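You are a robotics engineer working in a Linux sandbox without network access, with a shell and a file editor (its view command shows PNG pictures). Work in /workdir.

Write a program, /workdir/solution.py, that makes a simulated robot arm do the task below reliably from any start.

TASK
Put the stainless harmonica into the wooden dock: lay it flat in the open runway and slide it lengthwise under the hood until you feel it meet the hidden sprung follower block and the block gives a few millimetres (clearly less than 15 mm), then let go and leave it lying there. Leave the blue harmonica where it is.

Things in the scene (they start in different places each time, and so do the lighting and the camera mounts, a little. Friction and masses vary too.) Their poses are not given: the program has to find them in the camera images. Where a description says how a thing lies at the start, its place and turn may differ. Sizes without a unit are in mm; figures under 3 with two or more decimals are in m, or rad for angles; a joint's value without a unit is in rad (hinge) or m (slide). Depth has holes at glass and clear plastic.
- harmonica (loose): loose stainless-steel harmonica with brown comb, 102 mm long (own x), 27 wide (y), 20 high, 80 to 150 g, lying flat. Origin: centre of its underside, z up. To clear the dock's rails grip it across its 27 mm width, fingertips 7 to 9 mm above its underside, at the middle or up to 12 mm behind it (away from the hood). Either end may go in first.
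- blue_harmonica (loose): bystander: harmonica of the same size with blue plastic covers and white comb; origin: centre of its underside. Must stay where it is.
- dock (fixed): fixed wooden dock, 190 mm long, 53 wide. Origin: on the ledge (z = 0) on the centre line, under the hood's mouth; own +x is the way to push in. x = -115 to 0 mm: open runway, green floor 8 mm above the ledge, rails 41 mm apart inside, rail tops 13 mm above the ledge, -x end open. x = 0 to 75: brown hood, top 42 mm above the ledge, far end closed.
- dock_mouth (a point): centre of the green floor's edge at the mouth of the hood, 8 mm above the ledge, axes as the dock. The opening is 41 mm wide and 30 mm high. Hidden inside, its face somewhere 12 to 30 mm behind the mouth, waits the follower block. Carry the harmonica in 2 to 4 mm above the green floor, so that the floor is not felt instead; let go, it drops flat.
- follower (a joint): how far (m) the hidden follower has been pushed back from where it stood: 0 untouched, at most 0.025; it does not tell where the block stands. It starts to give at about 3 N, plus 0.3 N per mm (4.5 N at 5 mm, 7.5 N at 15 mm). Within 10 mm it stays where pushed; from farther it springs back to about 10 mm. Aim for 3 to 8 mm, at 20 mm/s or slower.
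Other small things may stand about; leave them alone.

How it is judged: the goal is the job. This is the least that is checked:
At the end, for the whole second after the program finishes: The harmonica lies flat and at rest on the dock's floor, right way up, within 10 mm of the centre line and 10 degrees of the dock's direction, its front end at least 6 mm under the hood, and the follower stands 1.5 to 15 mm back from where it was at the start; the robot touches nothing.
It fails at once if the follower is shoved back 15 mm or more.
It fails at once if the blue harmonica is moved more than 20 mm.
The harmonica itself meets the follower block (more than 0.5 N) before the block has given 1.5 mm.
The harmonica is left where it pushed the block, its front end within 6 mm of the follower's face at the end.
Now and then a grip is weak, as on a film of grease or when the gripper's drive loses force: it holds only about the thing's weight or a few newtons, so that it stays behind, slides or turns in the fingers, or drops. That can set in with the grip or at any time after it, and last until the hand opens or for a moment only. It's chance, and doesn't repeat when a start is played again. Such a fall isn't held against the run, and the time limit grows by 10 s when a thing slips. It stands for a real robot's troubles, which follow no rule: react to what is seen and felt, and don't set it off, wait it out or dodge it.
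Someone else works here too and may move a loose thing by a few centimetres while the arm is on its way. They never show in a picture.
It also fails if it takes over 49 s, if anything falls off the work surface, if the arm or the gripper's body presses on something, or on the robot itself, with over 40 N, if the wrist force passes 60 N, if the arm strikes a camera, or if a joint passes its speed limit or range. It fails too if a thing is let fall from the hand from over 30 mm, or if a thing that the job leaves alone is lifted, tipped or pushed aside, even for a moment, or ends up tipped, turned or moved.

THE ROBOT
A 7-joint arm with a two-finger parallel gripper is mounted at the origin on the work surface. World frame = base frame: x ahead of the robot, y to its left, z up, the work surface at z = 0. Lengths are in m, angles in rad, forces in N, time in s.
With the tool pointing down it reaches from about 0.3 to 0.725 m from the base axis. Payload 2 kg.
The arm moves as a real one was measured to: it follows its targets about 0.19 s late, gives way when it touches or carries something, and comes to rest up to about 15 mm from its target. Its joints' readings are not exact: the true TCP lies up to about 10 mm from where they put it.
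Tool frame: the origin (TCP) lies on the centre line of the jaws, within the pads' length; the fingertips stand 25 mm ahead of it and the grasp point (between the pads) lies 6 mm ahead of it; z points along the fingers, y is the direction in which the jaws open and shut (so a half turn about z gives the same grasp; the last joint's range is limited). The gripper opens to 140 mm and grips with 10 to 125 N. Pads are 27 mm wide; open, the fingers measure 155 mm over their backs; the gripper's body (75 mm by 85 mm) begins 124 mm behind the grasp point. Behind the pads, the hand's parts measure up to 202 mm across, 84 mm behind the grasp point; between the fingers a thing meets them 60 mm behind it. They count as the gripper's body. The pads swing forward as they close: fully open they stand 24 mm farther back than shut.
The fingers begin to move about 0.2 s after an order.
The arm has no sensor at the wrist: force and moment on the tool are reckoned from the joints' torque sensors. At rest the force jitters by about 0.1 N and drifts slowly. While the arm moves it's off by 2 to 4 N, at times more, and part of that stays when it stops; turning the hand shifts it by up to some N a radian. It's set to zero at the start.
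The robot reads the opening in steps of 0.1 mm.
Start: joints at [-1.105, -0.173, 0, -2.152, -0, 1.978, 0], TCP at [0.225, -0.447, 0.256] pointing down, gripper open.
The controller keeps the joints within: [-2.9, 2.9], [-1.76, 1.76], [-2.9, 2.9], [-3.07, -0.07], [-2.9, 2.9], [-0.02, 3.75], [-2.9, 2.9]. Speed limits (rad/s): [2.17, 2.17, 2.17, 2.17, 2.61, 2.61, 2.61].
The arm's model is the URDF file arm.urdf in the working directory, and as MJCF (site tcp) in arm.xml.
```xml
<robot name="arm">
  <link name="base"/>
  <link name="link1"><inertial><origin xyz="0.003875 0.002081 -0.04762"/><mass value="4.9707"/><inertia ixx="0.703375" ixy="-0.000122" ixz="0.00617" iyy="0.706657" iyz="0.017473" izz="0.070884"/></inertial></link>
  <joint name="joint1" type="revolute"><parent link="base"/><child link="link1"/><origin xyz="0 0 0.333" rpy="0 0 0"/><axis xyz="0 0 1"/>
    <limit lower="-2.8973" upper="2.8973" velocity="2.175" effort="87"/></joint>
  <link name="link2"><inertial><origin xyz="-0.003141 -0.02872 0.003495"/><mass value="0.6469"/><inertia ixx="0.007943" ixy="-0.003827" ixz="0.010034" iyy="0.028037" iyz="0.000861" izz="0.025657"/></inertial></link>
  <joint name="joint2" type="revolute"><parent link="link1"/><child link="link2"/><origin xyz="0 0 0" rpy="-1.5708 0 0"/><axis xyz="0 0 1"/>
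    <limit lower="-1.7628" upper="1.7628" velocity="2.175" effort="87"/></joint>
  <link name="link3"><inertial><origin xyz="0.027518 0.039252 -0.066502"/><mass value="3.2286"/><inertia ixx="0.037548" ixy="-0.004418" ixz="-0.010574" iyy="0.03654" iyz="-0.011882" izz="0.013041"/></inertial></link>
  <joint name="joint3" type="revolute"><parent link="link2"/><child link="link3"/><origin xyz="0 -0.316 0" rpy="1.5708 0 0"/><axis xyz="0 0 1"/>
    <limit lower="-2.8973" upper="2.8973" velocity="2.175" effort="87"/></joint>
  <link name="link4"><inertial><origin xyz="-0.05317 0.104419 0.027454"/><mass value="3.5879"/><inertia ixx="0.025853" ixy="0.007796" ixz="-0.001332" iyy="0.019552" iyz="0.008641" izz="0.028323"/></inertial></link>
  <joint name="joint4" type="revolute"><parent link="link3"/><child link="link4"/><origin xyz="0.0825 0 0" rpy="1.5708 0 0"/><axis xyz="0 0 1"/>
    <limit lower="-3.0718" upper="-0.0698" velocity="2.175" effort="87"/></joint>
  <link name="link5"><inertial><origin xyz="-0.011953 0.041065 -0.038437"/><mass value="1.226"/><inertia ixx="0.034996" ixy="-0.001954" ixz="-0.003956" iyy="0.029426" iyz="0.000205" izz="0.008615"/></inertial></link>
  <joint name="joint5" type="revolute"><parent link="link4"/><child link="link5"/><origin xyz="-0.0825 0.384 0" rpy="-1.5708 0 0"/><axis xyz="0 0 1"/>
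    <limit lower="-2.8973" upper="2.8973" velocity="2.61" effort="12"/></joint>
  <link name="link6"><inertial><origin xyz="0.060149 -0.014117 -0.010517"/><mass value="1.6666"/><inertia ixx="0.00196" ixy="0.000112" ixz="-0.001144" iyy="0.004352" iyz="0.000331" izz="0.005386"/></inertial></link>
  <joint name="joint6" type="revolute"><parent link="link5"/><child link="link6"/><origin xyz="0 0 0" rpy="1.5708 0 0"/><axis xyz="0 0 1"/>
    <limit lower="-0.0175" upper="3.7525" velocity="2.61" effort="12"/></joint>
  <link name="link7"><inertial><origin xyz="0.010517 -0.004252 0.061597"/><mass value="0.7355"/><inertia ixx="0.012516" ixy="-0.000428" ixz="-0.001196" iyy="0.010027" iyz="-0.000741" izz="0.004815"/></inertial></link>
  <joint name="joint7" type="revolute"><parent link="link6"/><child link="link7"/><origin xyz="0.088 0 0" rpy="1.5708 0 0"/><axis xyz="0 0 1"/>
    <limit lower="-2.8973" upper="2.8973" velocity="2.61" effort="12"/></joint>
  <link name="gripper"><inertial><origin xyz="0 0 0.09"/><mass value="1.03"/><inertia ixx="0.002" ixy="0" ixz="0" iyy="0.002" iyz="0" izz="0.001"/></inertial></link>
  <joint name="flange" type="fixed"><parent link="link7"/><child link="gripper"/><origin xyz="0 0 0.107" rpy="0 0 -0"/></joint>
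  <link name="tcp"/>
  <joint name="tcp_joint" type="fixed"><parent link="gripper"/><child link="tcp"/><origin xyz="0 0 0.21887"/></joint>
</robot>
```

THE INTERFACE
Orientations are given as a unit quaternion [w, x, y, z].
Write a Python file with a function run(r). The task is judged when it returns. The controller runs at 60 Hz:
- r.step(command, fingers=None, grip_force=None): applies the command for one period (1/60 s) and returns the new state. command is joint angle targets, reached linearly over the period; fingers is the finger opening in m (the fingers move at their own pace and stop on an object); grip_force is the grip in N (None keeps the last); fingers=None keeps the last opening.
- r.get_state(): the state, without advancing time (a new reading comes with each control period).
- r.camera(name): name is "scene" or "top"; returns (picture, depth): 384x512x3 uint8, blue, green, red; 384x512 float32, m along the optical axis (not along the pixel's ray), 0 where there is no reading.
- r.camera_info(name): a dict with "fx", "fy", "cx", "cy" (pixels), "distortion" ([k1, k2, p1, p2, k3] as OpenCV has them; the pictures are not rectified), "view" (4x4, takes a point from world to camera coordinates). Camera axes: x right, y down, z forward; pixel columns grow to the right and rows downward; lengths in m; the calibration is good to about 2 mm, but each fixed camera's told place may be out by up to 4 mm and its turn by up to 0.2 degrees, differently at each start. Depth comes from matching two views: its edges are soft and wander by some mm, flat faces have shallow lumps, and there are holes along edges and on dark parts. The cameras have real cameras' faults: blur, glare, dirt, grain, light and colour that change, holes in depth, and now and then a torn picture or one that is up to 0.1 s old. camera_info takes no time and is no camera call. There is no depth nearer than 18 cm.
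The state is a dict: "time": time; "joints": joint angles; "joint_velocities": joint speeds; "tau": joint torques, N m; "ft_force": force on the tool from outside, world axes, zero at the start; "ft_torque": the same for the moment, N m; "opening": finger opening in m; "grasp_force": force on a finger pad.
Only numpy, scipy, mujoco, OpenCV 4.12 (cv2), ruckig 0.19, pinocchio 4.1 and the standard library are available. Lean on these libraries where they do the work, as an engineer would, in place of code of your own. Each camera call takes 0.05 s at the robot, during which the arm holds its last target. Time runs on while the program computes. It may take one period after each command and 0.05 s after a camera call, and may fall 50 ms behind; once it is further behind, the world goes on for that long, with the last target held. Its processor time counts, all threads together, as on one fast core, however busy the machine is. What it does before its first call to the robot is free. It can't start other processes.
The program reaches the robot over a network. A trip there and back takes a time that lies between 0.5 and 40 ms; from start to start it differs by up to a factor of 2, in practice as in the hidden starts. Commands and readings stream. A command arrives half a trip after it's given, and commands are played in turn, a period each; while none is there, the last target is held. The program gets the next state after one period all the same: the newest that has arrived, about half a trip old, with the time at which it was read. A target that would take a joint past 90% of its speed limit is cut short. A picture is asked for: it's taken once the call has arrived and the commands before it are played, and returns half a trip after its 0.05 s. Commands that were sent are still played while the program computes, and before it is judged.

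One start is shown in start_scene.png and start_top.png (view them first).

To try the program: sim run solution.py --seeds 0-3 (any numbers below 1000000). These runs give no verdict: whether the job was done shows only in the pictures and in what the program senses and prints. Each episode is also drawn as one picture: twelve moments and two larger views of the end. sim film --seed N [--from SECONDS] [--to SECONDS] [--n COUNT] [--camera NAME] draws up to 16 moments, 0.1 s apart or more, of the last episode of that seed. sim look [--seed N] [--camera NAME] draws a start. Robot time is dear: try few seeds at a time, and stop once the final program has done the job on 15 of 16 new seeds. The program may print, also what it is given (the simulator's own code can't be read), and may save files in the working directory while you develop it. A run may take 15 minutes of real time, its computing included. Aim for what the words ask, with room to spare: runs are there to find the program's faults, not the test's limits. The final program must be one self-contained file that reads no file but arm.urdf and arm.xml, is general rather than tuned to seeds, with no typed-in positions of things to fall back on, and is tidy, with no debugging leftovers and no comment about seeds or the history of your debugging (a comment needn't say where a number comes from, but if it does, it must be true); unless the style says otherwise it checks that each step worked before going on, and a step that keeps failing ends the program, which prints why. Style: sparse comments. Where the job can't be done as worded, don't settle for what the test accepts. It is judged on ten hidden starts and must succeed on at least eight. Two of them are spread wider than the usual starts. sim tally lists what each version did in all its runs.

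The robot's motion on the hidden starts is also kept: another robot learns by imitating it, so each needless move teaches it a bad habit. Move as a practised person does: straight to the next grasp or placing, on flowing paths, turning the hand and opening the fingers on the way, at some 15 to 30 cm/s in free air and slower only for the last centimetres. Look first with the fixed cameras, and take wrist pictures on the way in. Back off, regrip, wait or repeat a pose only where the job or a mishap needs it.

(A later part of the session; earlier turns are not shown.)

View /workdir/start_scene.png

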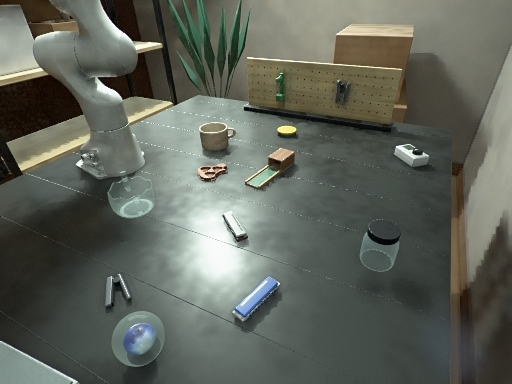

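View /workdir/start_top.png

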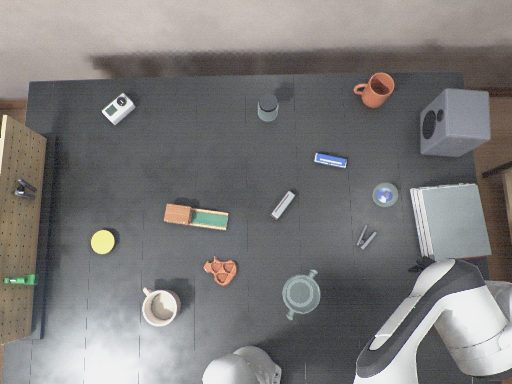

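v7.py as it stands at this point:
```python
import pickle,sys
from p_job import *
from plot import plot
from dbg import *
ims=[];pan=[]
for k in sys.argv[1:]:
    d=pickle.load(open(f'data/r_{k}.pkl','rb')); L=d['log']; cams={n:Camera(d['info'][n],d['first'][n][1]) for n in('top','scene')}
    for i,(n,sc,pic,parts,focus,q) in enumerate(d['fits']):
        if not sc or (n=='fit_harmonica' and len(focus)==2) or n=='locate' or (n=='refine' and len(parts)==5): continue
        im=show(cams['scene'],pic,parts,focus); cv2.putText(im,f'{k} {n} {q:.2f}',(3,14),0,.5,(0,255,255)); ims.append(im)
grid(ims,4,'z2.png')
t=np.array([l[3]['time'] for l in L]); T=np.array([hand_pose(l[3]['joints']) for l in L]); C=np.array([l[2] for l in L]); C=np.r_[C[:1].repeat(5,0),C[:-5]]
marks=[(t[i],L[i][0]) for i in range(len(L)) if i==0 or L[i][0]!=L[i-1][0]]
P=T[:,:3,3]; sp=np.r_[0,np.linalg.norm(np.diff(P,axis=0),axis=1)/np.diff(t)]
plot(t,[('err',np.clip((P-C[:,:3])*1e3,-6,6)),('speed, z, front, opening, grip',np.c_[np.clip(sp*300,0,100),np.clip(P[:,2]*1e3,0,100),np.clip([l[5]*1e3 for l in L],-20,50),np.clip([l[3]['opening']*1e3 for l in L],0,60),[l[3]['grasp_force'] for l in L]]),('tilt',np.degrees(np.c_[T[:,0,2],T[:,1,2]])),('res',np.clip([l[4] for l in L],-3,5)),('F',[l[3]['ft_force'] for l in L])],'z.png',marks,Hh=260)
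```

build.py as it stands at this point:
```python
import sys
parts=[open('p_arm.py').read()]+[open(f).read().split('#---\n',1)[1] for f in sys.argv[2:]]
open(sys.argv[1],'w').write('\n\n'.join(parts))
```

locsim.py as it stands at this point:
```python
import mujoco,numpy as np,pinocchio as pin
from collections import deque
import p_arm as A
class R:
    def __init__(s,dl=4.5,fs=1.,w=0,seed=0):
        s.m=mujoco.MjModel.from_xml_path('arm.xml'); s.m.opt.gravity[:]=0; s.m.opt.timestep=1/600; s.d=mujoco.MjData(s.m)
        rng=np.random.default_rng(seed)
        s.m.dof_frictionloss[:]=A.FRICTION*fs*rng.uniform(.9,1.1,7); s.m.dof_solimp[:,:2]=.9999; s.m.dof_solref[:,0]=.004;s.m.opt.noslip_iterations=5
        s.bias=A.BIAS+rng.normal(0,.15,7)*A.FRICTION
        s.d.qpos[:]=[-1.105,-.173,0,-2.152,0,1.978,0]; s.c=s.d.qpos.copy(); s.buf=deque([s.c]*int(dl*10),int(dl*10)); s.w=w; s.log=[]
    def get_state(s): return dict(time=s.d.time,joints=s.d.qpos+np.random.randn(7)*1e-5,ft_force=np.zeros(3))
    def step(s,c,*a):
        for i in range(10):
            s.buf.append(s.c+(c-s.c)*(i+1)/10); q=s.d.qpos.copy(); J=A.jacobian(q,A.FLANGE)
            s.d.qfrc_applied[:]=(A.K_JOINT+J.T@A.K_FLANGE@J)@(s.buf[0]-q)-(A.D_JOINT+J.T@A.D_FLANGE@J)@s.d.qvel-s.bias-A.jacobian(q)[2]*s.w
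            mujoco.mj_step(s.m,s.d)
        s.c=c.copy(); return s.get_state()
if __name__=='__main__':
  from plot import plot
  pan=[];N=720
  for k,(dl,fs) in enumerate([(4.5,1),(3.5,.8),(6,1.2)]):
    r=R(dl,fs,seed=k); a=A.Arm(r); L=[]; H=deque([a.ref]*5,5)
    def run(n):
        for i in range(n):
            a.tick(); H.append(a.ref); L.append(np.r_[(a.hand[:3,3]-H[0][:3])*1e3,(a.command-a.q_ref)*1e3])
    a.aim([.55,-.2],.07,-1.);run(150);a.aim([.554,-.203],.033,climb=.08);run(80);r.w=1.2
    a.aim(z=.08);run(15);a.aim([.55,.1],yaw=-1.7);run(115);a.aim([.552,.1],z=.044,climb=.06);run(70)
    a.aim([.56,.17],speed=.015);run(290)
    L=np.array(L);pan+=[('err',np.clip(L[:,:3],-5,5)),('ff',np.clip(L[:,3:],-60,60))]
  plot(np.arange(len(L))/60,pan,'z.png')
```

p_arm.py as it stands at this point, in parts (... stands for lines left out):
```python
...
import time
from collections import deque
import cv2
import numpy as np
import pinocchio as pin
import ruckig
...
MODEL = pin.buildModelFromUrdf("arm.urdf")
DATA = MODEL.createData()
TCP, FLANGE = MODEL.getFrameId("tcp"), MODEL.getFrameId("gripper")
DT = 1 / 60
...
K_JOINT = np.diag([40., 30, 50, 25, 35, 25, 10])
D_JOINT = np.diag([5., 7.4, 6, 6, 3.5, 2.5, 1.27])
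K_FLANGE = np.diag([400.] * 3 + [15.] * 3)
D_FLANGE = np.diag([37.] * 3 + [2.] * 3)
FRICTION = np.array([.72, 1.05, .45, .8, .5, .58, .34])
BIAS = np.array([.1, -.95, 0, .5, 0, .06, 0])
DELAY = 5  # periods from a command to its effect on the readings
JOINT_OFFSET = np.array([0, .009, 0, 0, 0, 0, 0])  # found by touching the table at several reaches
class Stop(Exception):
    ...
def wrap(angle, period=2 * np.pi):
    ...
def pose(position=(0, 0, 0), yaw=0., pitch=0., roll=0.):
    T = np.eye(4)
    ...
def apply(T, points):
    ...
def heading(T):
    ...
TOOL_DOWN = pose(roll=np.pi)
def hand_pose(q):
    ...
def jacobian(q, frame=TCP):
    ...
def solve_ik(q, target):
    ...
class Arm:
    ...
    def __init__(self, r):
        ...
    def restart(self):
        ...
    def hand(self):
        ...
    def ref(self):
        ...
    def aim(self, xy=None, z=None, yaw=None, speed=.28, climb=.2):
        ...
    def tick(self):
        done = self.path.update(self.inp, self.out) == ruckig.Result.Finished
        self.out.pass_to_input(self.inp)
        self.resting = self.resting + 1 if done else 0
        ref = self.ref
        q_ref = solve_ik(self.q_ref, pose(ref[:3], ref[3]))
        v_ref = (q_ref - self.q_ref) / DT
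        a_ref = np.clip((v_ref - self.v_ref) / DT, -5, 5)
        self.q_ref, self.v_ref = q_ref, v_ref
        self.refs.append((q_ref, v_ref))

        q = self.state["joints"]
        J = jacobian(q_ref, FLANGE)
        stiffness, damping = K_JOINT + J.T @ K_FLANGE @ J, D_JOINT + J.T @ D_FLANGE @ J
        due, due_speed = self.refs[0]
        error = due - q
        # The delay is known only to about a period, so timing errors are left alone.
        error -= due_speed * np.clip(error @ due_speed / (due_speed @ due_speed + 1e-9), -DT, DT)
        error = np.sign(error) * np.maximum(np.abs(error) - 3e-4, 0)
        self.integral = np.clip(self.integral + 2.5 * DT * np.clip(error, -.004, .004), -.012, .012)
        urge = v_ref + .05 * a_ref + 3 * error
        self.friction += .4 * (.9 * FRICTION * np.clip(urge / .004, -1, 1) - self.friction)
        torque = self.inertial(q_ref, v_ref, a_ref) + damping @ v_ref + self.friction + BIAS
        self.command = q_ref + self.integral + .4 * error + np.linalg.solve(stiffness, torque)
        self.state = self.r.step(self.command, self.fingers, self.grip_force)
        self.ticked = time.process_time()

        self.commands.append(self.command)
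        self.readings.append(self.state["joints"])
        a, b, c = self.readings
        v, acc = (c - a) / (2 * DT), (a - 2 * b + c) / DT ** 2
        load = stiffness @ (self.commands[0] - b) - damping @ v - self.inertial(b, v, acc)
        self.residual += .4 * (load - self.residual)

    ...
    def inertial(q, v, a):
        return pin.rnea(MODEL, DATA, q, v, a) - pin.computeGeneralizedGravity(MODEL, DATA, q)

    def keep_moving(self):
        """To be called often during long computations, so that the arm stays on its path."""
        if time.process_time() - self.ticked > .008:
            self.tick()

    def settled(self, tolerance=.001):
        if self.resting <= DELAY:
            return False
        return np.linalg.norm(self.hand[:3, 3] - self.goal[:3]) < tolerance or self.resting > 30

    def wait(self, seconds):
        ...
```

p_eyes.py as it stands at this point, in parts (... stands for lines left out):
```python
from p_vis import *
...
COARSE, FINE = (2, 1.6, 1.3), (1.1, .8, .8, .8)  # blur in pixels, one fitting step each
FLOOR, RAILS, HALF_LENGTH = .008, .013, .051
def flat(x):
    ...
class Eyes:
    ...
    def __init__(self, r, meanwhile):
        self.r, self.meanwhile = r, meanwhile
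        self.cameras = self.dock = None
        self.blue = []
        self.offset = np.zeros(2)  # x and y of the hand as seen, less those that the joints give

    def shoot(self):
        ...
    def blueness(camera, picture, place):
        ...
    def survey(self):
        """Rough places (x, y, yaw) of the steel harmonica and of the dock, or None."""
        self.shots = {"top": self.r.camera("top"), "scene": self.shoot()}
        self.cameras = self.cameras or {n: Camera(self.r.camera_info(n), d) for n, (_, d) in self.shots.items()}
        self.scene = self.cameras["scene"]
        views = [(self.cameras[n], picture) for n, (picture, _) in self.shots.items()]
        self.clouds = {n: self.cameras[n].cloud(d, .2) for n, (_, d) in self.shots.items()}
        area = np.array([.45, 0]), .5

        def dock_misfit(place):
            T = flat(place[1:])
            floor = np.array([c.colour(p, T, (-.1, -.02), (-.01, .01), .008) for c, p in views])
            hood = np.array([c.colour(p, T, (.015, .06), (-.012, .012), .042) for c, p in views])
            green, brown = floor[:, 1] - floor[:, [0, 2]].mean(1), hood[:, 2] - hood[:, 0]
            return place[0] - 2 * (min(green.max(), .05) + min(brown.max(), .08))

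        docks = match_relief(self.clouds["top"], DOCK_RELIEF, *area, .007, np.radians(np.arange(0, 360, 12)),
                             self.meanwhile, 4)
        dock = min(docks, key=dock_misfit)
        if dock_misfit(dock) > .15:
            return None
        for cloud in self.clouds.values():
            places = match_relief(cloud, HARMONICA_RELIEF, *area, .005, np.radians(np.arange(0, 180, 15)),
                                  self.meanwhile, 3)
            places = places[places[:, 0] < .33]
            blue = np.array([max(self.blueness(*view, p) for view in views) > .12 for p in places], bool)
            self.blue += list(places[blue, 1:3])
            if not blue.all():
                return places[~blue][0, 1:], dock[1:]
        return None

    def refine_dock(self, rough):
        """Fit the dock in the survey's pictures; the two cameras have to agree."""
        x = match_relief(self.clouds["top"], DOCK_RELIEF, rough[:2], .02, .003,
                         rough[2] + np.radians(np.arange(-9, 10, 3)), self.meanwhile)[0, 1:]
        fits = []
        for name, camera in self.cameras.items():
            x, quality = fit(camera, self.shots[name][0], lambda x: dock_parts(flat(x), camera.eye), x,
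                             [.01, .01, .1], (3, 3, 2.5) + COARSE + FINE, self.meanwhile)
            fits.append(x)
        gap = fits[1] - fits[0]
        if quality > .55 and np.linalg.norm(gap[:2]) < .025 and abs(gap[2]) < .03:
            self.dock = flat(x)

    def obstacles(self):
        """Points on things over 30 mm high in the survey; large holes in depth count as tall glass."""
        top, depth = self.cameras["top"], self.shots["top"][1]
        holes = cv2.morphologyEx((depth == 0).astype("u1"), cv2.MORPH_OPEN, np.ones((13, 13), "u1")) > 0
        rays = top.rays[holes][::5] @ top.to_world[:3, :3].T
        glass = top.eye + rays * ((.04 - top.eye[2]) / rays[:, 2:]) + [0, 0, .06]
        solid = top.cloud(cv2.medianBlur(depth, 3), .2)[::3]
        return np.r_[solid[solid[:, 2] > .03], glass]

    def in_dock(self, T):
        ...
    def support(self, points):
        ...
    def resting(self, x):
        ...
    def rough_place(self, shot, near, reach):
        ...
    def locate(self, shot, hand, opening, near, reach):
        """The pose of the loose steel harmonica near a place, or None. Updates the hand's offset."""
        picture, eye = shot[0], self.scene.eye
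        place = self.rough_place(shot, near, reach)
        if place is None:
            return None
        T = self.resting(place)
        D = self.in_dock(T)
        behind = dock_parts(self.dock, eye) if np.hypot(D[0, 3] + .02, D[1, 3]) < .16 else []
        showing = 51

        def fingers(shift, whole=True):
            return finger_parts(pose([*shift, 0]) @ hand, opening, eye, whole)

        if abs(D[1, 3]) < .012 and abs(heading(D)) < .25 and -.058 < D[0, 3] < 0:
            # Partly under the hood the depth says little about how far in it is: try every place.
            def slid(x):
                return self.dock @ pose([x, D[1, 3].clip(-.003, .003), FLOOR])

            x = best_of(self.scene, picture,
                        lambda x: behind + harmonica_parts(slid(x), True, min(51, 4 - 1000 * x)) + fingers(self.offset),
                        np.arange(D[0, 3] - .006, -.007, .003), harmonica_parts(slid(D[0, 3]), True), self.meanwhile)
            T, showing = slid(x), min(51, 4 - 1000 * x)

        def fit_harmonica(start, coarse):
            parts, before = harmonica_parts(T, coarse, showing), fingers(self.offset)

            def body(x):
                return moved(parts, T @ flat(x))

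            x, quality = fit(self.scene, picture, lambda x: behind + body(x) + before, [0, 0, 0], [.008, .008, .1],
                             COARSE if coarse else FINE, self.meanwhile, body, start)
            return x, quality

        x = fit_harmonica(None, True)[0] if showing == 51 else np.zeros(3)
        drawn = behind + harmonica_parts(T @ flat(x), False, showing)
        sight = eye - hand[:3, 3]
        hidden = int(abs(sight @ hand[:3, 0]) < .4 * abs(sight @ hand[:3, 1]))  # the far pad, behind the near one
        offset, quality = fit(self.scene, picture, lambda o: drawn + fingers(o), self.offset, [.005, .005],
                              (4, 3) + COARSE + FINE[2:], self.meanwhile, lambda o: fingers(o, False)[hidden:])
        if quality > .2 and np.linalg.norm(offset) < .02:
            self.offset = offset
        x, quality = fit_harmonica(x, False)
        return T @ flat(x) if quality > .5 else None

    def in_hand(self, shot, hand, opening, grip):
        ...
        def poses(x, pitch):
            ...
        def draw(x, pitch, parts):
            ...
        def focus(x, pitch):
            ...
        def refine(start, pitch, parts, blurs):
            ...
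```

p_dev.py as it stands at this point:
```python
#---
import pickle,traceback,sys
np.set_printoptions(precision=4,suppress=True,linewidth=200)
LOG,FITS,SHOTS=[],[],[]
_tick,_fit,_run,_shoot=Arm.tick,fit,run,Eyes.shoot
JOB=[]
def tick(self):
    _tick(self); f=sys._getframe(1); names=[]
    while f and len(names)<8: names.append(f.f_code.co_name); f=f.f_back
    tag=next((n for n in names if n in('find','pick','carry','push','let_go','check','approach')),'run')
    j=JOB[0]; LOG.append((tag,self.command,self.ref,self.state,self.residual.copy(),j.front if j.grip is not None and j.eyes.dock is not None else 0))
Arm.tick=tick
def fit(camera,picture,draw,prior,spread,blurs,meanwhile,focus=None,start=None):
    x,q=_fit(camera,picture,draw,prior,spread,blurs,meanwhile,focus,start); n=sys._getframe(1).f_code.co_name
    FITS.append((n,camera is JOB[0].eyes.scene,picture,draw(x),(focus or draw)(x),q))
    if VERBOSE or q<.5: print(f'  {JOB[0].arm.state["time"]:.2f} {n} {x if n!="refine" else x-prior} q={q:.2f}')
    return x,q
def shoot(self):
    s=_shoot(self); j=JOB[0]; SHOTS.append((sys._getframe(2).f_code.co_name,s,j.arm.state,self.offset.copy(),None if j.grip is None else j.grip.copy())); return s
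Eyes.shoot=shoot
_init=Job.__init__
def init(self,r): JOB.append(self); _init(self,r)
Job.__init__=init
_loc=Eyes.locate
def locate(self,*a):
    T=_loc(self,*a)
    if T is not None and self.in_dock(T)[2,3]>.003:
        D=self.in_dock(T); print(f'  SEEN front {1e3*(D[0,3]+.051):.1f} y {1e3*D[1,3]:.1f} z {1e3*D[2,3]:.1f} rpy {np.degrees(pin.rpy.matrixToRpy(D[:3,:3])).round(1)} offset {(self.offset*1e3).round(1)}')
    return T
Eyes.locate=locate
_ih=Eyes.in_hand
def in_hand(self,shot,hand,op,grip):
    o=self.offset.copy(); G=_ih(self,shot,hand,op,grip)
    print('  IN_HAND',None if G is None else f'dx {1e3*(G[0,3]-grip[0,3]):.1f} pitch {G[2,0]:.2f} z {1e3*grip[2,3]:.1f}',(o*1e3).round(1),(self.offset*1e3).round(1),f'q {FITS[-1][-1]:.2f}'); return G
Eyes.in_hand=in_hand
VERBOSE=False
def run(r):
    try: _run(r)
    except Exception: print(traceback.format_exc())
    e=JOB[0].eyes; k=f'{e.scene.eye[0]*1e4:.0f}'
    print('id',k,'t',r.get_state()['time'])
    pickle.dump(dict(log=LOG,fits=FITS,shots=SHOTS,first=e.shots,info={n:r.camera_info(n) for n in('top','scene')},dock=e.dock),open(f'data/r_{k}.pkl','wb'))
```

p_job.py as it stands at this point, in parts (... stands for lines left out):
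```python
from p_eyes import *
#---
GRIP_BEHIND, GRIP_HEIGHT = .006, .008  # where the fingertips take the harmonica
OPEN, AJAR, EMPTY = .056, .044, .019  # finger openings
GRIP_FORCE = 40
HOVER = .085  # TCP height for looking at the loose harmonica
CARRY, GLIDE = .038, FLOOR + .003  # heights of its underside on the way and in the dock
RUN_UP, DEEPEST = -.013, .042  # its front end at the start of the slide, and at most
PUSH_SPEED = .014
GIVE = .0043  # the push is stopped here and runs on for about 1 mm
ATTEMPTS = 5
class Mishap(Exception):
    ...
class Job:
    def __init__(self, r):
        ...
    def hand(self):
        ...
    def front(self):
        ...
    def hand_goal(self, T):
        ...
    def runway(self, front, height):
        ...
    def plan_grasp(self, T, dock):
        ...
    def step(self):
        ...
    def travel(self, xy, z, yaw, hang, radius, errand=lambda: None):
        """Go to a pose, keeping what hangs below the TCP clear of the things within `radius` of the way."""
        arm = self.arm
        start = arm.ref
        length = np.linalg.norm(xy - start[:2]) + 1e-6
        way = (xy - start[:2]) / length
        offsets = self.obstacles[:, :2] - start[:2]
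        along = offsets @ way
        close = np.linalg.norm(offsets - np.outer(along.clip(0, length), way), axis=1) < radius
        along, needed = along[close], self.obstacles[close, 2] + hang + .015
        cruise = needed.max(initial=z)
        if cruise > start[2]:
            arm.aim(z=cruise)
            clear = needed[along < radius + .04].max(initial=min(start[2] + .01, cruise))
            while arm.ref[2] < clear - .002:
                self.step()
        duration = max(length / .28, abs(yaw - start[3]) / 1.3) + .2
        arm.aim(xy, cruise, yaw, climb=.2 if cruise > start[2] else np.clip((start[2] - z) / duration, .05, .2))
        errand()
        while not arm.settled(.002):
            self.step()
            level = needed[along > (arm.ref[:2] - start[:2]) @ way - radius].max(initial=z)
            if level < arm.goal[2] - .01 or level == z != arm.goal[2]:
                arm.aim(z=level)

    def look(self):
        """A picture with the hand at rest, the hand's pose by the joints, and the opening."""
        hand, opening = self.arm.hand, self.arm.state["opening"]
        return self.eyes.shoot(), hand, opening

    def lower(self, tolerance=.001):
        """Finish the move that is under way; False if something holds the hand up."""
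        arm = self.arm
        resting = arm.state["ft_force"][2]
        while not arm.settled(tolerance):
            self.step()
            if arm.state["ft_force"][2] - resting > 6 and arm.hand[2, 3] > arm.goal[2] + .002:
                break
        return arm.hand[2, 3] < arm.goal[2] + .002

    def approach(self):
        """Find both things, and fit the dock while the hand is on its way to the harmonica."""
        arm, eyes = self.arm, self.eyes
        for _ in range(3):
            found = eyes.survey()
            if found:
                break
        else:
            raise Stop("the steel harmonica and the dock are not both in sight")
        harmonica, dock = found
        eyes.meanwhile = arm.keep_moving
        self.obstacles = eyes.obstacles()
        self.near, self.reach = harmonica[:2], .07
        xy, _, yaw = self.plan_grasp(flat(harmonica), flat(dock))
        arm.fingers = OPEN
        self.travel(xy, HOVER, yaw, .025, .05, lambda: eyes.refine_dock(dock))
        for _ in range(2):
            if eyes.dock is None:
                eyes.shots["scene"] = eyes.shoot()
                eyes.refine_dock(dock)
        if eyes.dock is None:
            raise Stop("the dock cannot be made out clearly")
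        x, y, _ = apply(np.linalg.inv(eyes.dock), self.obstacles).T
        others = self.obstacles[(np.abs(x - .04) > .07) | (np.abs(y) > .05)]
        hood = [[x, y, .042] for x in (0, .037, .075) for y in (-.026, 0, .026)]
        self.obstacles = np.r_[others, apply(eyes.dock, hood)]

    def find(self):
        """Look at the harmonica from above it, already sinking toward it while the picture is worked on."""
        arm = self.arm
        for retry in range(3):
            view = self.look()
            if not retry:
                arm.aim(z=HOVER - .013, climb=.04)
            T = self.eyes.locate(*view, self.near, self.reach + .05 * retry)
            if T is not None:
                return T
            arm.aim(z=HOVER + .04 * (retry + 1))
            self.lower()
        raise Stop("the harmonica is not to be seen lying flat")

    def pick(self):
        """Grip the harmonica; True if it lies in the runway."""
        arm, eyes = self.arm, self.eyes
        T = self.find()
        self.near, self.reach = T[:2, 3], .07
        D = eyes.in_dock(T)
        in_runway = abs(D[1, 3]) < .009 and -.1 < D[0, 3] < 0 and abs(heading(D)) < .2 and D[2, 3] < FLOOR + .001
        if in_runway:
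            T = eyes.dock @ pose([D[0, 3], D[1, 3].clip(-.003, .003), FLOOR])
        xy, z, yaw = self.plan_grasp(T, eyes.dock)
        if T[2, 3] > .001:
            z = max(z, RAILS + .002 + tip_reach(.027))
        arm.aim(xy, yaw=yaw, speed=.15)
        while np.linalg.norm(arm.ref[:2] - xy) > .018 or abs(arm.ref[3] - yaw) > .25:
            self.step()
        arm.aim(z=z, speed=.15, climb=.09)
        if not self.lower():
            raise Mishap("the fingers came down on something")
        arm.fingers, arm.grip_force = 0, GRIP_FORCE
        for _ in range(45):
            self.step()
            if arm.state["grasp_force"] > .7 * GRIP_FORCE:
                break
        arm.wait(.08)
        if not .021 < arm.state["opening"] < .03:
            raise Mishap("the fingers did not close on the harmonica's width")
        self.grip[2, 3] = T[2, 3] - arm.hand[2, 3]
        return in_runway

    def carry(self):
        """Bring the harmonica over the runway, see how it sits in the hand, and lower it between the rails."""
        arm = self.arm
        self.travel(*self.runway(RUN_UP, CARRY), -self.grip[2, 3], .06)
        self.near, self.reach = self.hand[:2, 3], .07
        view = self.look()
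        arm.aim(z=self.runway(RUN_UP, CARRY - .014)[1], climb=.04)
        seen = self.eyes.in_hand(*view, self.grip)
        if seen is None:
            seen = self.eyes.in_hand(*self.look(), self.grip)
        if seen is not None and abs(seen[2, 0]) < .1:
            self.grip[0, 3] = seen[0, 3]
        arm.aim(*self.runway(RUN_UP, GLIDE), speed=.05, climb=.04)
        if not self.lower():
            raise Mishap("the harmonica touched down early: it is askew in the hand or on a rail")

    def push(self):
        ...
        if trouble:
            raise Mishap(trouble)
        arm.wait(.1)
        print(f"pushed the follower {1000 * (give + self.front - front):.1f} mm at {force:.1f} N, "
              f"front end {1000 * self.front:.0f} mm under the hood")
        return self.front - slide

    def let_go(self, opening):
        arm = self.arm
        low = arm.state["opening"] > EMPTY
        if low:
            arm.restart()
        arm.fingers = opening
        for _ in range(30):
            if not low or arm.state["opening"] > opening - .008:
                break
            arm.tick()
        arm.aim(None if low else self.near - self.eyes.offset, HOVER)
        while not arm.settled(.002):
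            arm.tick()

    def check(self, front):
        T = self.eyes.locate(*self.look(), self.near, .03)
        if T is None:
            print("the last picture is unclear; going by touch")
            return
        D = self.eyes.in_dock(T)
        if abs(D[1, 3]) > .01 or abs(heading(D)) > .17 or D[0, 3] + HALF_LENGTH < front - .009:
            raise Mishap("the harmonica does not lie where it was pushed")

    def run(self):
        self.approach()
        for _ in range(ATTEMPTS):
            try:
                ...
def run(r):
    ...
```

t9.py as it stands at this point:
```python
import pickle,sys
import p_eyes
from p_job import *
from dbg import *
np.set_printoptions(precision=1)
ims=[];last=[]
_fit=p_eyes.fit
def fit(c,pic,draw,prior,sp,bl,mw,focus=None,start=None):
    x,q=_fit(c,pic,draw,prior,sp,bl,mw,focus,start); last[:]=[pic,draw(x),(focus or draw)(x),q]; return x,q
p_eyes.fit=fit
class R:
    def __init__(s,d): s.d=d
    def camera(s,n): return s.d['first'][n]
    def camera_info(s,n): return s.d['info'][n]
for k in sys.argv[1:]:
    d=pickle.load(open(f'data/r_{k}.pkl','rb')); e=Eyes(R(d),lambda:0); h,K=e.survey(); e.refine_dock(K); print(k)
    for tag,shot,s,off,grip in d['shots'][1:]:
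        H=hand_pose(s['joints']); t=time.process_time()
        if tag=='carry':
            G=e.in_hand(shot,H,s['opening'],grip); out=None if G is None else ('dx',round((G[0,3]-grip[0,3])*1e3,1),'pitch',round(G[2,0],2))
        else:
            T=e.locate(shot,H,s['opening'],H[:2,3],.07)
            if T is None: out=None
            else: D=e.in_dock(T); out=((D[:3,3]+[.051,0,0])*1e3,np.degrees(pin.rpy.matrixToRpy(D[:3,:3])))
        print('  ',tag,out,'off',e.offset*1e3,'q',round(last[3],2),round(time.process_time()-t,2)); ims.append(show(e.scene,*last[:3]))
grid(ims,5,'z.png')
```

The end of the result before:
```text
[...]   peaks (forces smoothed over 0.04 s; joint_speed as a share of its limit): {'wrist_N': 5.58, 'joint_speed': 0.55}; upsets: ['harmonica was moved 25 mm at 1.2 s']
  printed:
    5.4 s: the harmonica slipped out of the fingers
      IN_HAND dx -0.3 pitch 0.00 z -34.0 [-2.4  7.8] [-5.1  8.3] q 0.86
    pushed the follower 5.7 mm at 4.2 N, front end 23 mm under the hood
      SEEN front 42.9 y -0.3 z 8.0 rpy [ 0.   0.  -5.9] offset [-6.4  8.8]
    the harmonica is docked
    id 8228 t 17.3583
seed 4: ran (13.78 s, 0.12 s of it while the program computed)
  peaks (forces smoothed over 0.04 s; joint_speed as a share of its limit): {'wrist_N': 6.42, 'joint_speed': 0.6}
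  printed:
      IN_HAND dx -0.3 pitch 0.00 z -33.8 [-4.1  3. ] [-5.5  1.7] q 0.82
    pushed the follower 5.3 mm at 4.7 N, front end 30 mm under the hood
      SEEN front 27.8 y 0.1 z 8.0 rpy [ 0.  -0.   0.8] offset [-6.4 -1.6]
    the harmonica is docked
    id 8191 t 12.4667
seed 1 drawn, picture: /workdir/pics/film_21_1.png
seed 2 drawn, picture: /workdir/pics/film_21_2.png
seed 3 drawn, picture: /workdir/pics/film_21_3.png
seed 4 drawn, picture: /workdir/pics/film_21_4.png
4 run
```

```bash
cd /workdir; export OMP_NUM_THREADS=1 OPENBLAS_NUM_THREADS=1; python v7.py 8191 8228
```

View /workdir/z.png

View /workdir/z2.png

View /workdir/pics/film_21_3.png

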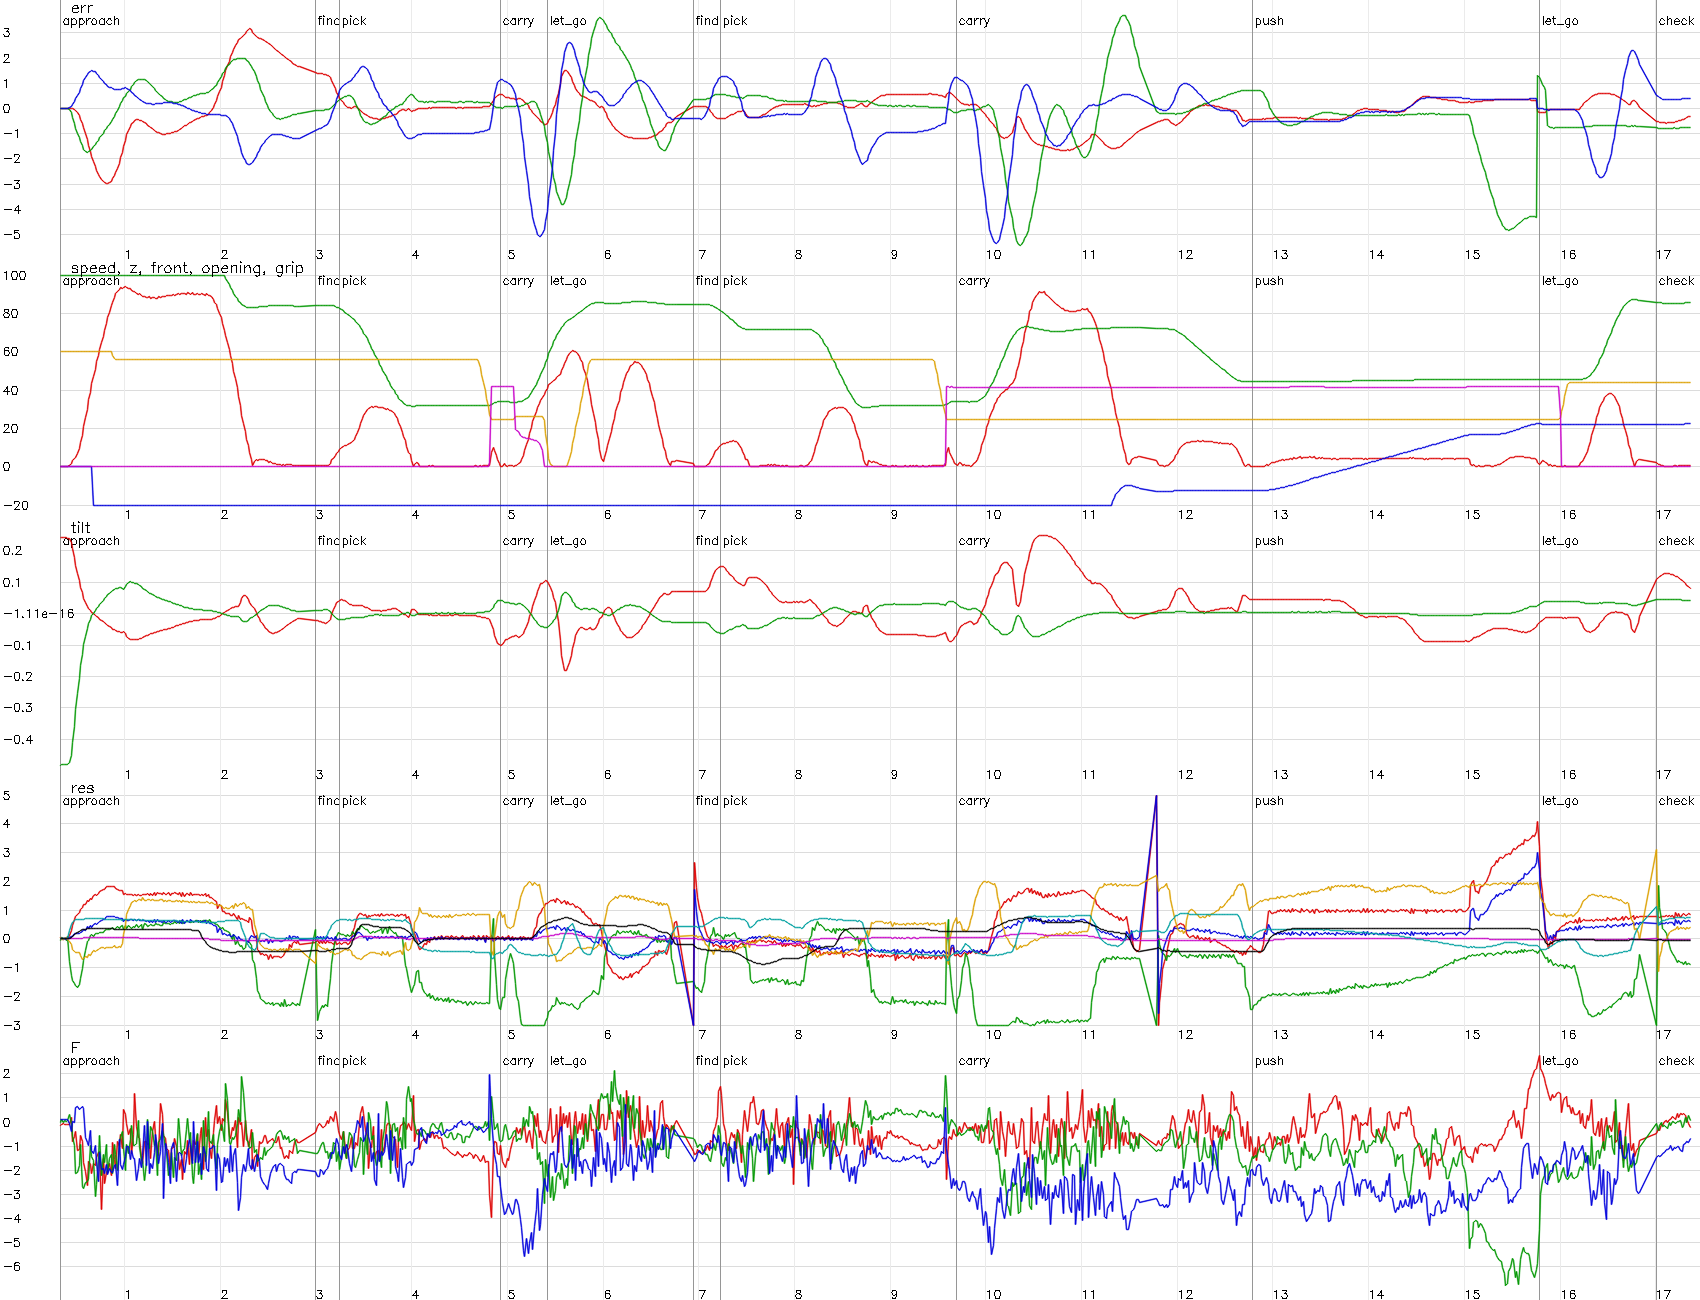

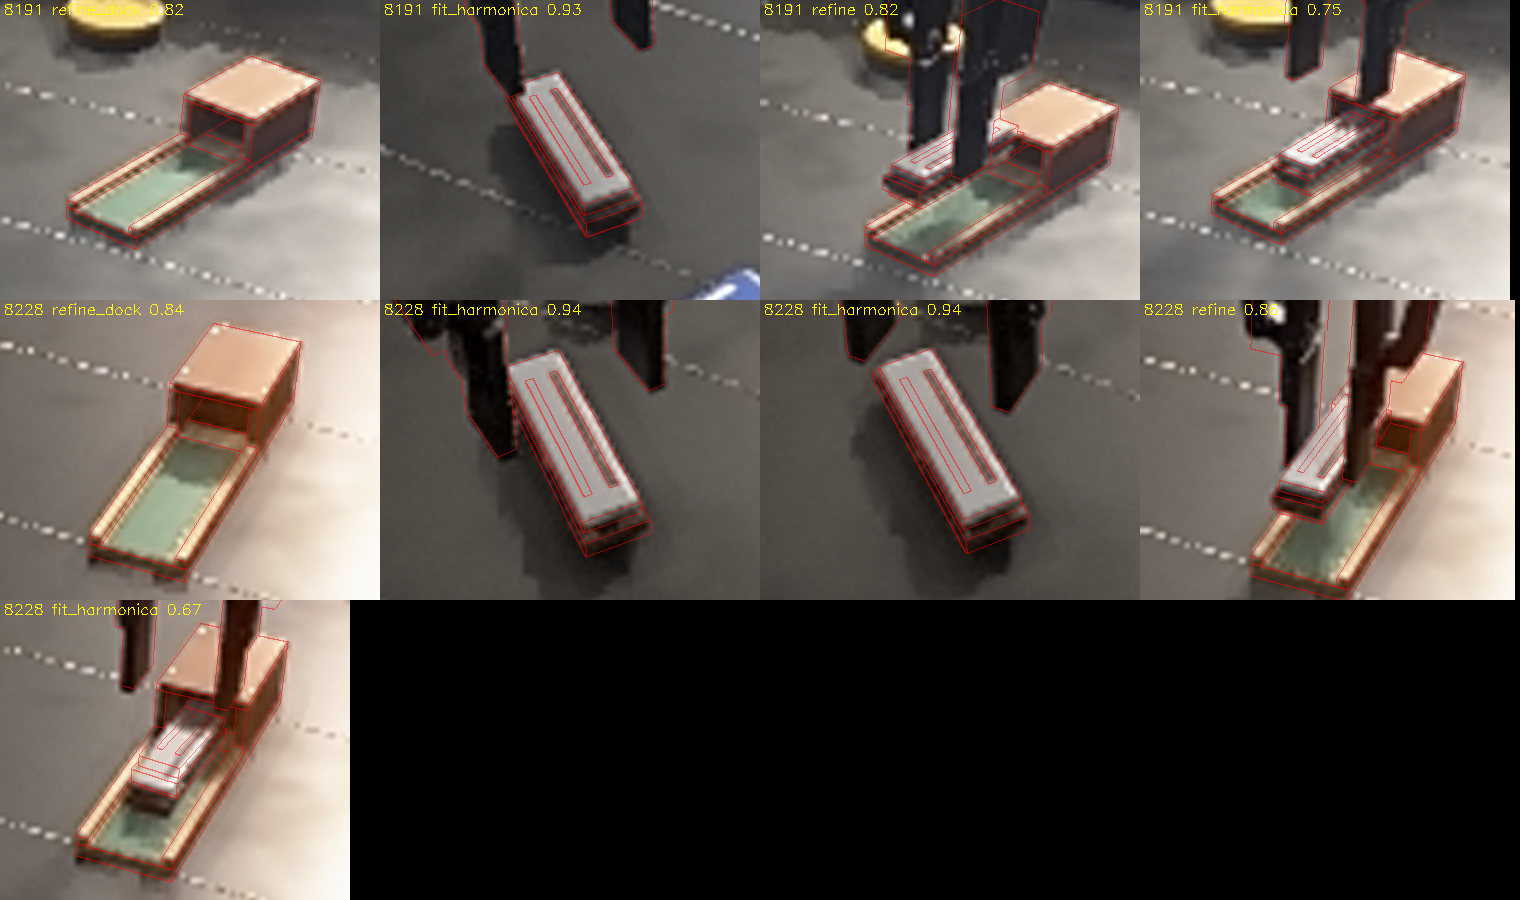

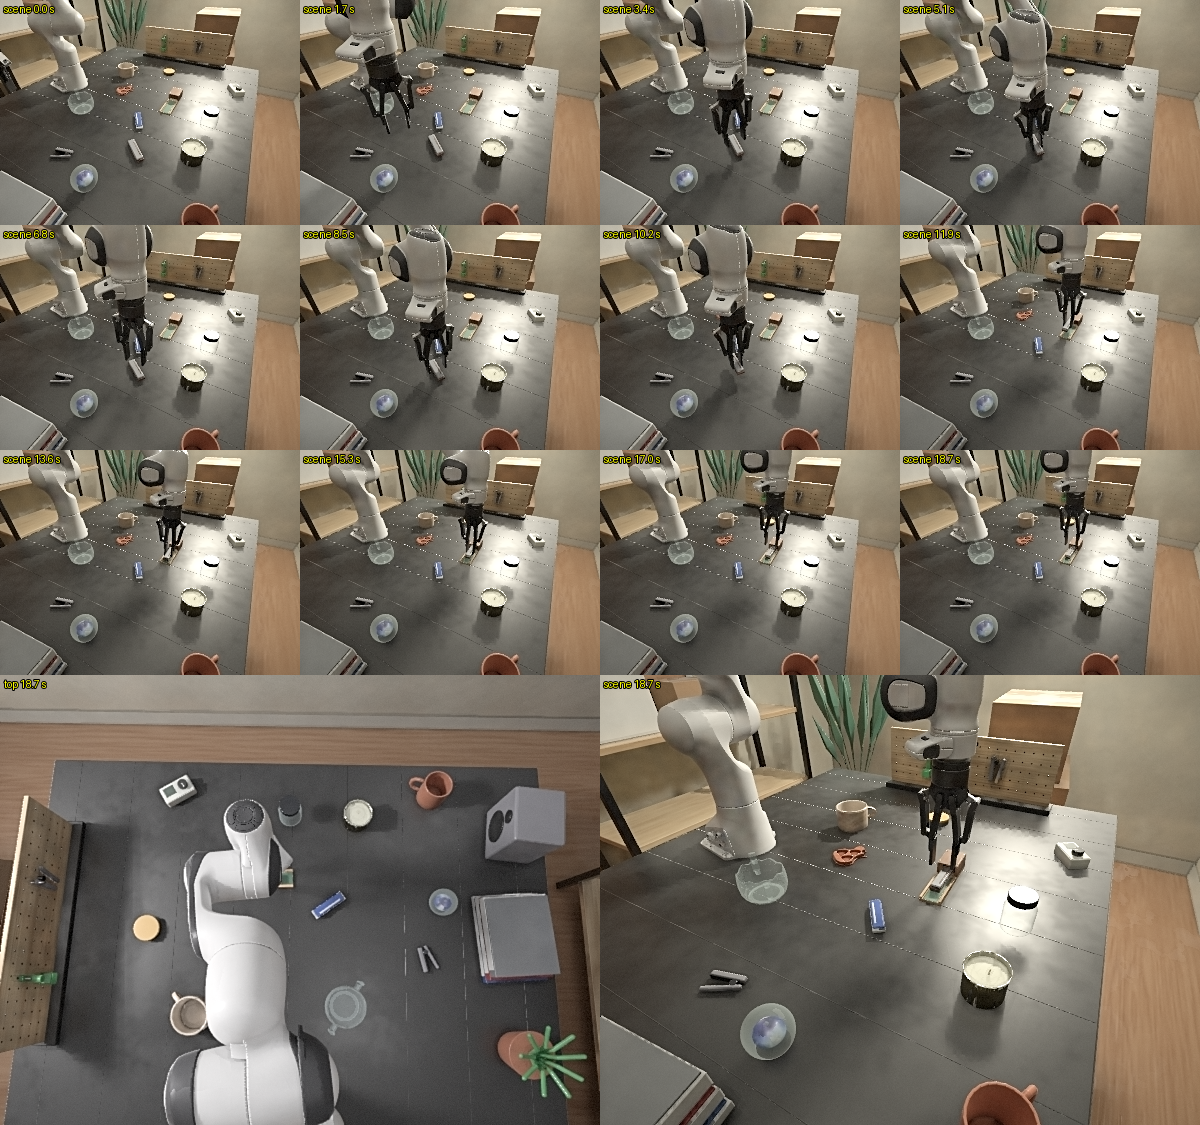

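```bash
cd /workdir; export OMP_NUM_THREADS=1 OPENBLAS_NUM_THREADS=1
python - <<'E'
s=open('p_arm.py').read()
s=s.replace("from collections import deque\n","from collections import deque\nfrom contextlib import suppress\n")
s=s.replace("        self.integral = np.clip(self.integral + 2.5 * DT * np.clip(error, -.004, .004), -.012, .012)\n",
"        gain = 2.5 / (1 + due_speed @ due_speed / .15 ** 2)\n        self.integral = np.clip(self.integral + gain * DT * np.clip(error, -.004, .004), -.012, .012)\n")
a=s.index("    def settled"); b=s.index("    def wait")
s=s[:a]+'''    def brake(self):
        goal = self.ref + .25 * np.array(self.inp.current_velocity)
        self.aim(goal[:2], goal[2], goal[3])

    def arrived(self):
        miss = self.hand[:3, 3] - self.goal[:3]
        return self.resting > 20 or self.resting > 1 and np.hypot(*miss[:2]) < .002 and miss[2] < .001

    def still(self):
        speed = np.linalg.norm(jacobian(self.q_ref)[:3] @ (self.readings[2] - self.readings[0])) / (2 * DT)
        return self.resting > 20 or self.resting > DELAY and speed < .008

'''+s[b:]
open('p_arm.py','w').write(s)

s=open('p_eyes.py').read()
a=s.index("        for cloud in self.clouds.values():"); b=s.index("    def refine_dock")
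s=s[:a]+'''        places = np.concatenate([match_relief(cloud, HARMONICA_RELIEF, *area, .005, np.radians(np.arange(0, 180, 15)),
                                              self.meanwhile, 3) for cloud in self.clouds.values()])
        places = places[places[:, 0] < .35]
        blue = np.array([max(self.blueness(*view, p) for view in views) > .12 for p in places], bool)
        self.blue = places[blue, 1:3]
        if blue.all():
            return None
        return min(places[~blue], key=lambda p: p[0])[1:], dock[1:]

'''+s[b:]
s=s.replace("self.cameras = self.dock = None\n        self.blue = []","self.cameras = self.dock = None")
a=s.index("    def refine_dock"); b=s.index("    def obstacles")
s=s[:a]+'''    def refine_dock(self, rough):
        """Fit the dock in the survey's pictures; a doubtful fit counts only if the two cameras agree."""
        def fitted(name, start):
            camera = self.cameras[name]
            return fit(camera, self.shots[name][0], lambda x: dock_parts(flat(x), camera.eye), start,
                       [.01, .01, .1], (3, 3, 2.5) + COARSE + FINE, self.meanwhile)

        rough = match_relief(self.clouds["top"], DOCK_RELIEF, rough[:2], .02, .003,
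                             rough[2] + np.radians(np.arange(-9, 10, 3)), self.meanwhile)[0, 1:]
        top, quality = fitted("top", rough)
        start = top if quality > .6 else rough
        sight = np.r_[start[:2] - self.scene.eye[:2], 0]
        sight /= np.linalg.norm(sight)
        x, quality = max((fitted("scene", start + shift * sight) for shift in (-.005, .005)), key=lambda f: f[1])
        if quality > .75 or quality > .5 and np.linalg.norm((x - top)[:2]) < .02 and abs(x[2] - top[2]) < .03:
            self.dock = flat(x)

'''+s[b:]
s=s.replace('''    def locate(self''','''    def rear_end(self, depth):
        """Where along the dock the height in the runway steps up from the floor to the harmonica."""
        x, y, z = apply(np.linalg.inv(self.dock), self.scene.cloud(depth, .04)).T
        lane = (np.abs(y) < .01) & (x > -.125) & (x < -.02)
        ends = np.arange(-.11, -.05, .002)
        return ends[np.argmax([(z[lane & (x > end)] - FLOOR - .01).sum() for end in ends])]

    def locate(self''')
s=s.replace("# Partly under the hood the depth says little about how far in it is: try every place.","# Partly under the hood, only its rear end tells how far in it is.")
s=s.replace("np.arange(D[0, 3] - .006, -.007, .003), harmonica_parts(slid(D[0, 3]), True), self.meanwhile)","middle + np.arange(-.006, .007, .002), harmonica_parts(slid(middle), True), self.meanwhile)")
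s=s.replace("            x = best_of(self.scene, picture,\n","            middle = self.rear_end(shot[1]) + .048\n            x = best_of(self.scene, picture,\n")
open('p_eyes.py','w').write(s)

s=open('p_job.py').read()
s=s.replace(".006, .008  # where",".006, .0075  # where")
s=s.replace("        while not arm.settled(.002):\n            self.step()","        while not arm.still():\n            self.step()")
s=s.replace('''        hand, opening = self.arm.hand, self.arm.state["opening"]
        return self.eyes.shoot(), hand, opening
''','''        shot, state = self.eyes.shoot(), self.arm.r.get_state()
        return shot, hand_pose(state["joints"]), state["opening"]
''')
s=s.replace("def lower(self, tolerance=.001)","def lower(self)").replace("while not arm.settled(tolerance)","while not arm.arrived()")
s=s.replace('''            arm.aim(z=HOVER + .04 * (retry + 1))
            self.lower()
''','''            self.rise(HOVER + .04 * (retry + 1))
''')
s=s.replace('''    def approach(self):''','''    def rise(self, z):
        self.arm.aim(z=z)
        while not self.arm.still():
            self.arm.tick()

    def approach(self):''')
s=s.replace('''        if not self.lower():
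            raise Mishap("the harmonica touched down early: it is askew in the hand or on a rail")
''','''        if not self.lower():
            raise Mishap("the harmonica touched down early: it is askew in the hand or on a rail")
        if seen is None:
            raise Mishap("the harmonica is not where it should be in the hand")
''')
a=s.index("    def let_go"); b=s.index("    def check")
s=s[:a]+'''    def let_go(self, opening):
        """Set down whatever is held, open the fingers and rise to where the harmonica can be seen."""
        arm = self.arm
        if arm.state["opening"] < EMPTY:
            arm.brake()
            arm.fingers = opening
        else:
            arm.restart()
            if arm.fingers == 0 and (self.hand @ self.grip)[2, 3] > .025:
                arm.aim(z=-self.grip[2, 3], climb=.04)
                self.strained = -15
                with suppress(Mishap):
                    self.lower()
                arm.restart()
            arm.fingers = opening
            for _ in range(30):
                if arm.state["opening"] > .028:
                    break
                arm.tick()
        self.rise(HOVER)

'''+s[b:]
open('p_job.py','w').write(s)
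s=open('p_dev.py').read()
s=s.replace("VERBOSE=False","""_re=Eyes.rear_end
def rear_end(self,d):
    x=_re(self,d); print(f'  depth front {1e3*(x+.099):.0f}'); return x
Eyes.rear_end=rear_end
VERBOSE=False""")
open('p_dev.py','w').write(s)
E
sed -i 's/^ims=\[\];last=\[\]/ims=[];last=[]\n_re=Eyes.rear_end\ndef re(s,d): x=_re(s,d); print("    depth front",1e3*(x+.099)); return x\nEyes.rear_end=re/' t9.py
python t9.py 8017 8235 8060 8228 8191; python locsim.py
python build.py dev.py p_vis.py p_eyes.py p_job.py p_dev.py; sim run dev.py --seeds 5-10
```

```text
8017
   find (array([-395.3, -140.6,    0. ]), array([ 0. , -0. , 88.2])) off [-2.3  1.9] q 0.89 0.2
   carry ('dx', np.float64(-2.3), 'pitch', np.float64(-0.0)) off [-3.4  2.1] q 0.74 0.16
    depth front 31.000000000000043
   check (array([30.8, -1.8,  8. ]), array([ 0. , -0. ,  0.6])) off [-4.  -0.1] q 0.91 0.27
8235
   find (array([-251.1, -272.8,    0. ]), array([ 0. ,  0. , -2.6])) off [-1.7  7.3] q 0.88 0.21
   carry ('dx', np.float64(-0.9), 'pitch', np.float64(0.0)) off [-2.7  3.9] q 0.8 0.19
    depth front 29.00000000000004
   check (array([29. ,  0.8,  8. ]), array([ 0. ,  0. , -1.5])) off [-3.2  2.7] q 0.84 0.3
8060
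   find (array([-325.6,  182.4,    0. ]), array([  0. ,   0. , -75.5])) off [-0.6  0.5] q 0.88 0.18
   carry ('dx', np.float64(0.5), 'pitch', np.float64(-0.0)) off [-1.7 -3.8] q 0.78 0.13
    depth front 25.000000000000036
   check (array([20. ,  1.1,  8. ]), array([ 0. ,  0. , -0.6])) off [-2.6 -5.6] q 0.83 0.22
8228
   find (array([-293.1,   26.4,    0. ]), array([ 0. , -0. , 49.7])) off [-4.1  7.7] q 0.94 0.22
   find (array([-291.2,   25.4,    0. ]), array([ 0. , -0. , 51.4])) off [-2.5  7.8] q 0.94 0.21
   carry ('dx', np.float64(0.1), 'pitch', np.float64(0.0)) off [-5.2  8.6] q 0.86 0.16
    depth front 21.000000000000032
   check (array([19.7, -1.1,  8. ]), array([ 0. ,  0. , -1.4])) off [-6.1  7.9] q 0.72 0.21
8191
   find (array([-371.6,  -42.5,    0. ]), array([ 0. , -0. , 70.3])) off [-4.2  3. ] q 0.93 0.19
   carry ('dx', np.float64(-1.3), 'pitch', np.float64(0.0)) off [-5.5  1.5] q 0.83 0.16
    depth front 29.00000000000004
   check (array([28. ,  0.1,  8. ]), array([ 0. , -0. ,  0.8])) off [-6.5 -0.8] q 0.74 0.26
seed 5: ran (13.87 s, 0.1 s of it while the program computed)
  peaks (forces smoothed over 0.04 s; joint_speed as a share of its limit): {'wrist_N': 4.78, 'joint_speed': 0.27}
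  printed:
      IN_HAND dx -1.5 pitch 0.00 z -33.7 [-1.8  4. ] [-5.7  2.7] q 0.67
    pushed the follower 5.6 mm at 4.5 N, front end 22 mm under the hood
      depth front 21
      SEEN front 17.8 y -0.9 z 8.0 rpy [ 0.  -0.   1.5] offset [-6.   5.5]
    the harmonica is docked
    id 8084 t 12.5417
seed 6: ran (14.75 s, 0.1 s of it while the program computed)
  peaks (forces smoothed over 0.04 s; joint_speed as a share of its limit): {'wrist_N': 4.74, 'joint_speed': 0.52}
  printed:
      IN_HAND dx 1.5 pitch 0.00 z -33.8 [-1.9  5.8] [-5.3  7. ] q 0.78
    pushed the follower 5.4 mm at 4.5 N, front end 38 mm under the hood
      depth front 35
      SEEN front 32.6 y -0.1 z 8.0 rpy [ 0.   0.  -0.4] offset [-4.7  3.7]
    the harmonica is docked
    id 8055 t 13.425
seed 7: ran (13.42 s, 0.11 s of it while the program computed)
  peaks (forces smoothed over 0.04 s; joint_speed as a share of its limit): {'wrist_N': 6.01, 'joint_speed': 0.52}
  printed:
      IN_HAND dx 0.8 pitch -0.00 z -33.7 [-3.   4.2] [-4.3  8.1] q 0.81
    pushed the follower 5.6 mm at 4.3 N, front end 26 mm under the hood
      depth front 21
      SEEN front 23.2 y 0.1 z 8.0 rpy [ 0.   0.  -1.4] offset [-5.   6.7]
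    the harmonica is docked
    id 7975 t 12.0917
seed 8: ran (14.07 s, 0.08 s of it while the program computed)
  peaks (forces smoothed over 0.04 s; joint_speed as a share of its limit): {'wrist_N': 5.14, 'joint_speed': 0.36}; upsets: ['harmonica was moved 16 mm at 1.7 s']
  printed:
      IN_HAND dx 0.1 pitch -0.00 z -33.5 [2.2 2.8] [2.1 0.3] q 0.74
    pushed the follower 5.7 mm at 4.2 N, front end 35 mm under the hood
      depth front 33
      SEEN front 32.2 y -0.9 z 8.0 rpy [ 0.   0.  -1.8] offset [0.3 1.5]
    the harmonica is docked
    id 8362 t 12.75
seed 9: ran (14.52 s, 0.09 s of it while the program computed)
  peaks (forces smoothed over 0.04 s; joint_speed as a share of its limit): {'wrist_N': 4.78, 'joint_speed': 0.35}; upsets: ['harmonica was moved 22 mm at 1.7 s']
  printed:
      IN_HAND dx -1.4 pitch -0.00 z -33.3 [-3.1  6.6] [-6.   3.3] q 0.73
    pushed the follower 5.8 mm at 4.3 N, front end 33 mm under the hood
      depth front 33
      SEEN front 27.5 y 0.4 z 8.0 rpy [ 0.  -0.   1.1] offset [-6.1  3.1]
    the harmonica is docked
    id 8130 t 13.2
seed 10: ran (13.0 s, 0.12 s of it while the program computed)
  peaks (forces smoothed over 0.04 s; joint_speed as a share of its limit): {'wrist_N': 6.13, 'joint_speed': 0.65}
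  printed:
      IN_HAND dx 2.0 pitch -0.00 z -33.7 [2.5 0.7] [1.2 2.3] q 0.75
    pushed the follower 5.4 mm at 4.5 N, front end 29 mm under the hood
      depth front 27
      SEEN front 26.9 y 1.1 z 8.0 rpy [ 0.  -0.   1.5] offset [0.5 0.8]
    the harmonica is docked
    id 8079 t 11.6833
seed 5 drawn, picture: /workdir/pics/film_27_5.png
seed 6 drawn, picture: /workdir/pics/film_27_6.png
seed 7 drawn, picture: /workdir/pics/film_27_7.png
seed 8 drawn, picture: /workdir/pics/film_27_8.png
seed 9 drawn, picture: /workdir/pics/film_27_9.png
seed 10 drawn, picture: /workdir/pics/film_27_10.png
6 run
```

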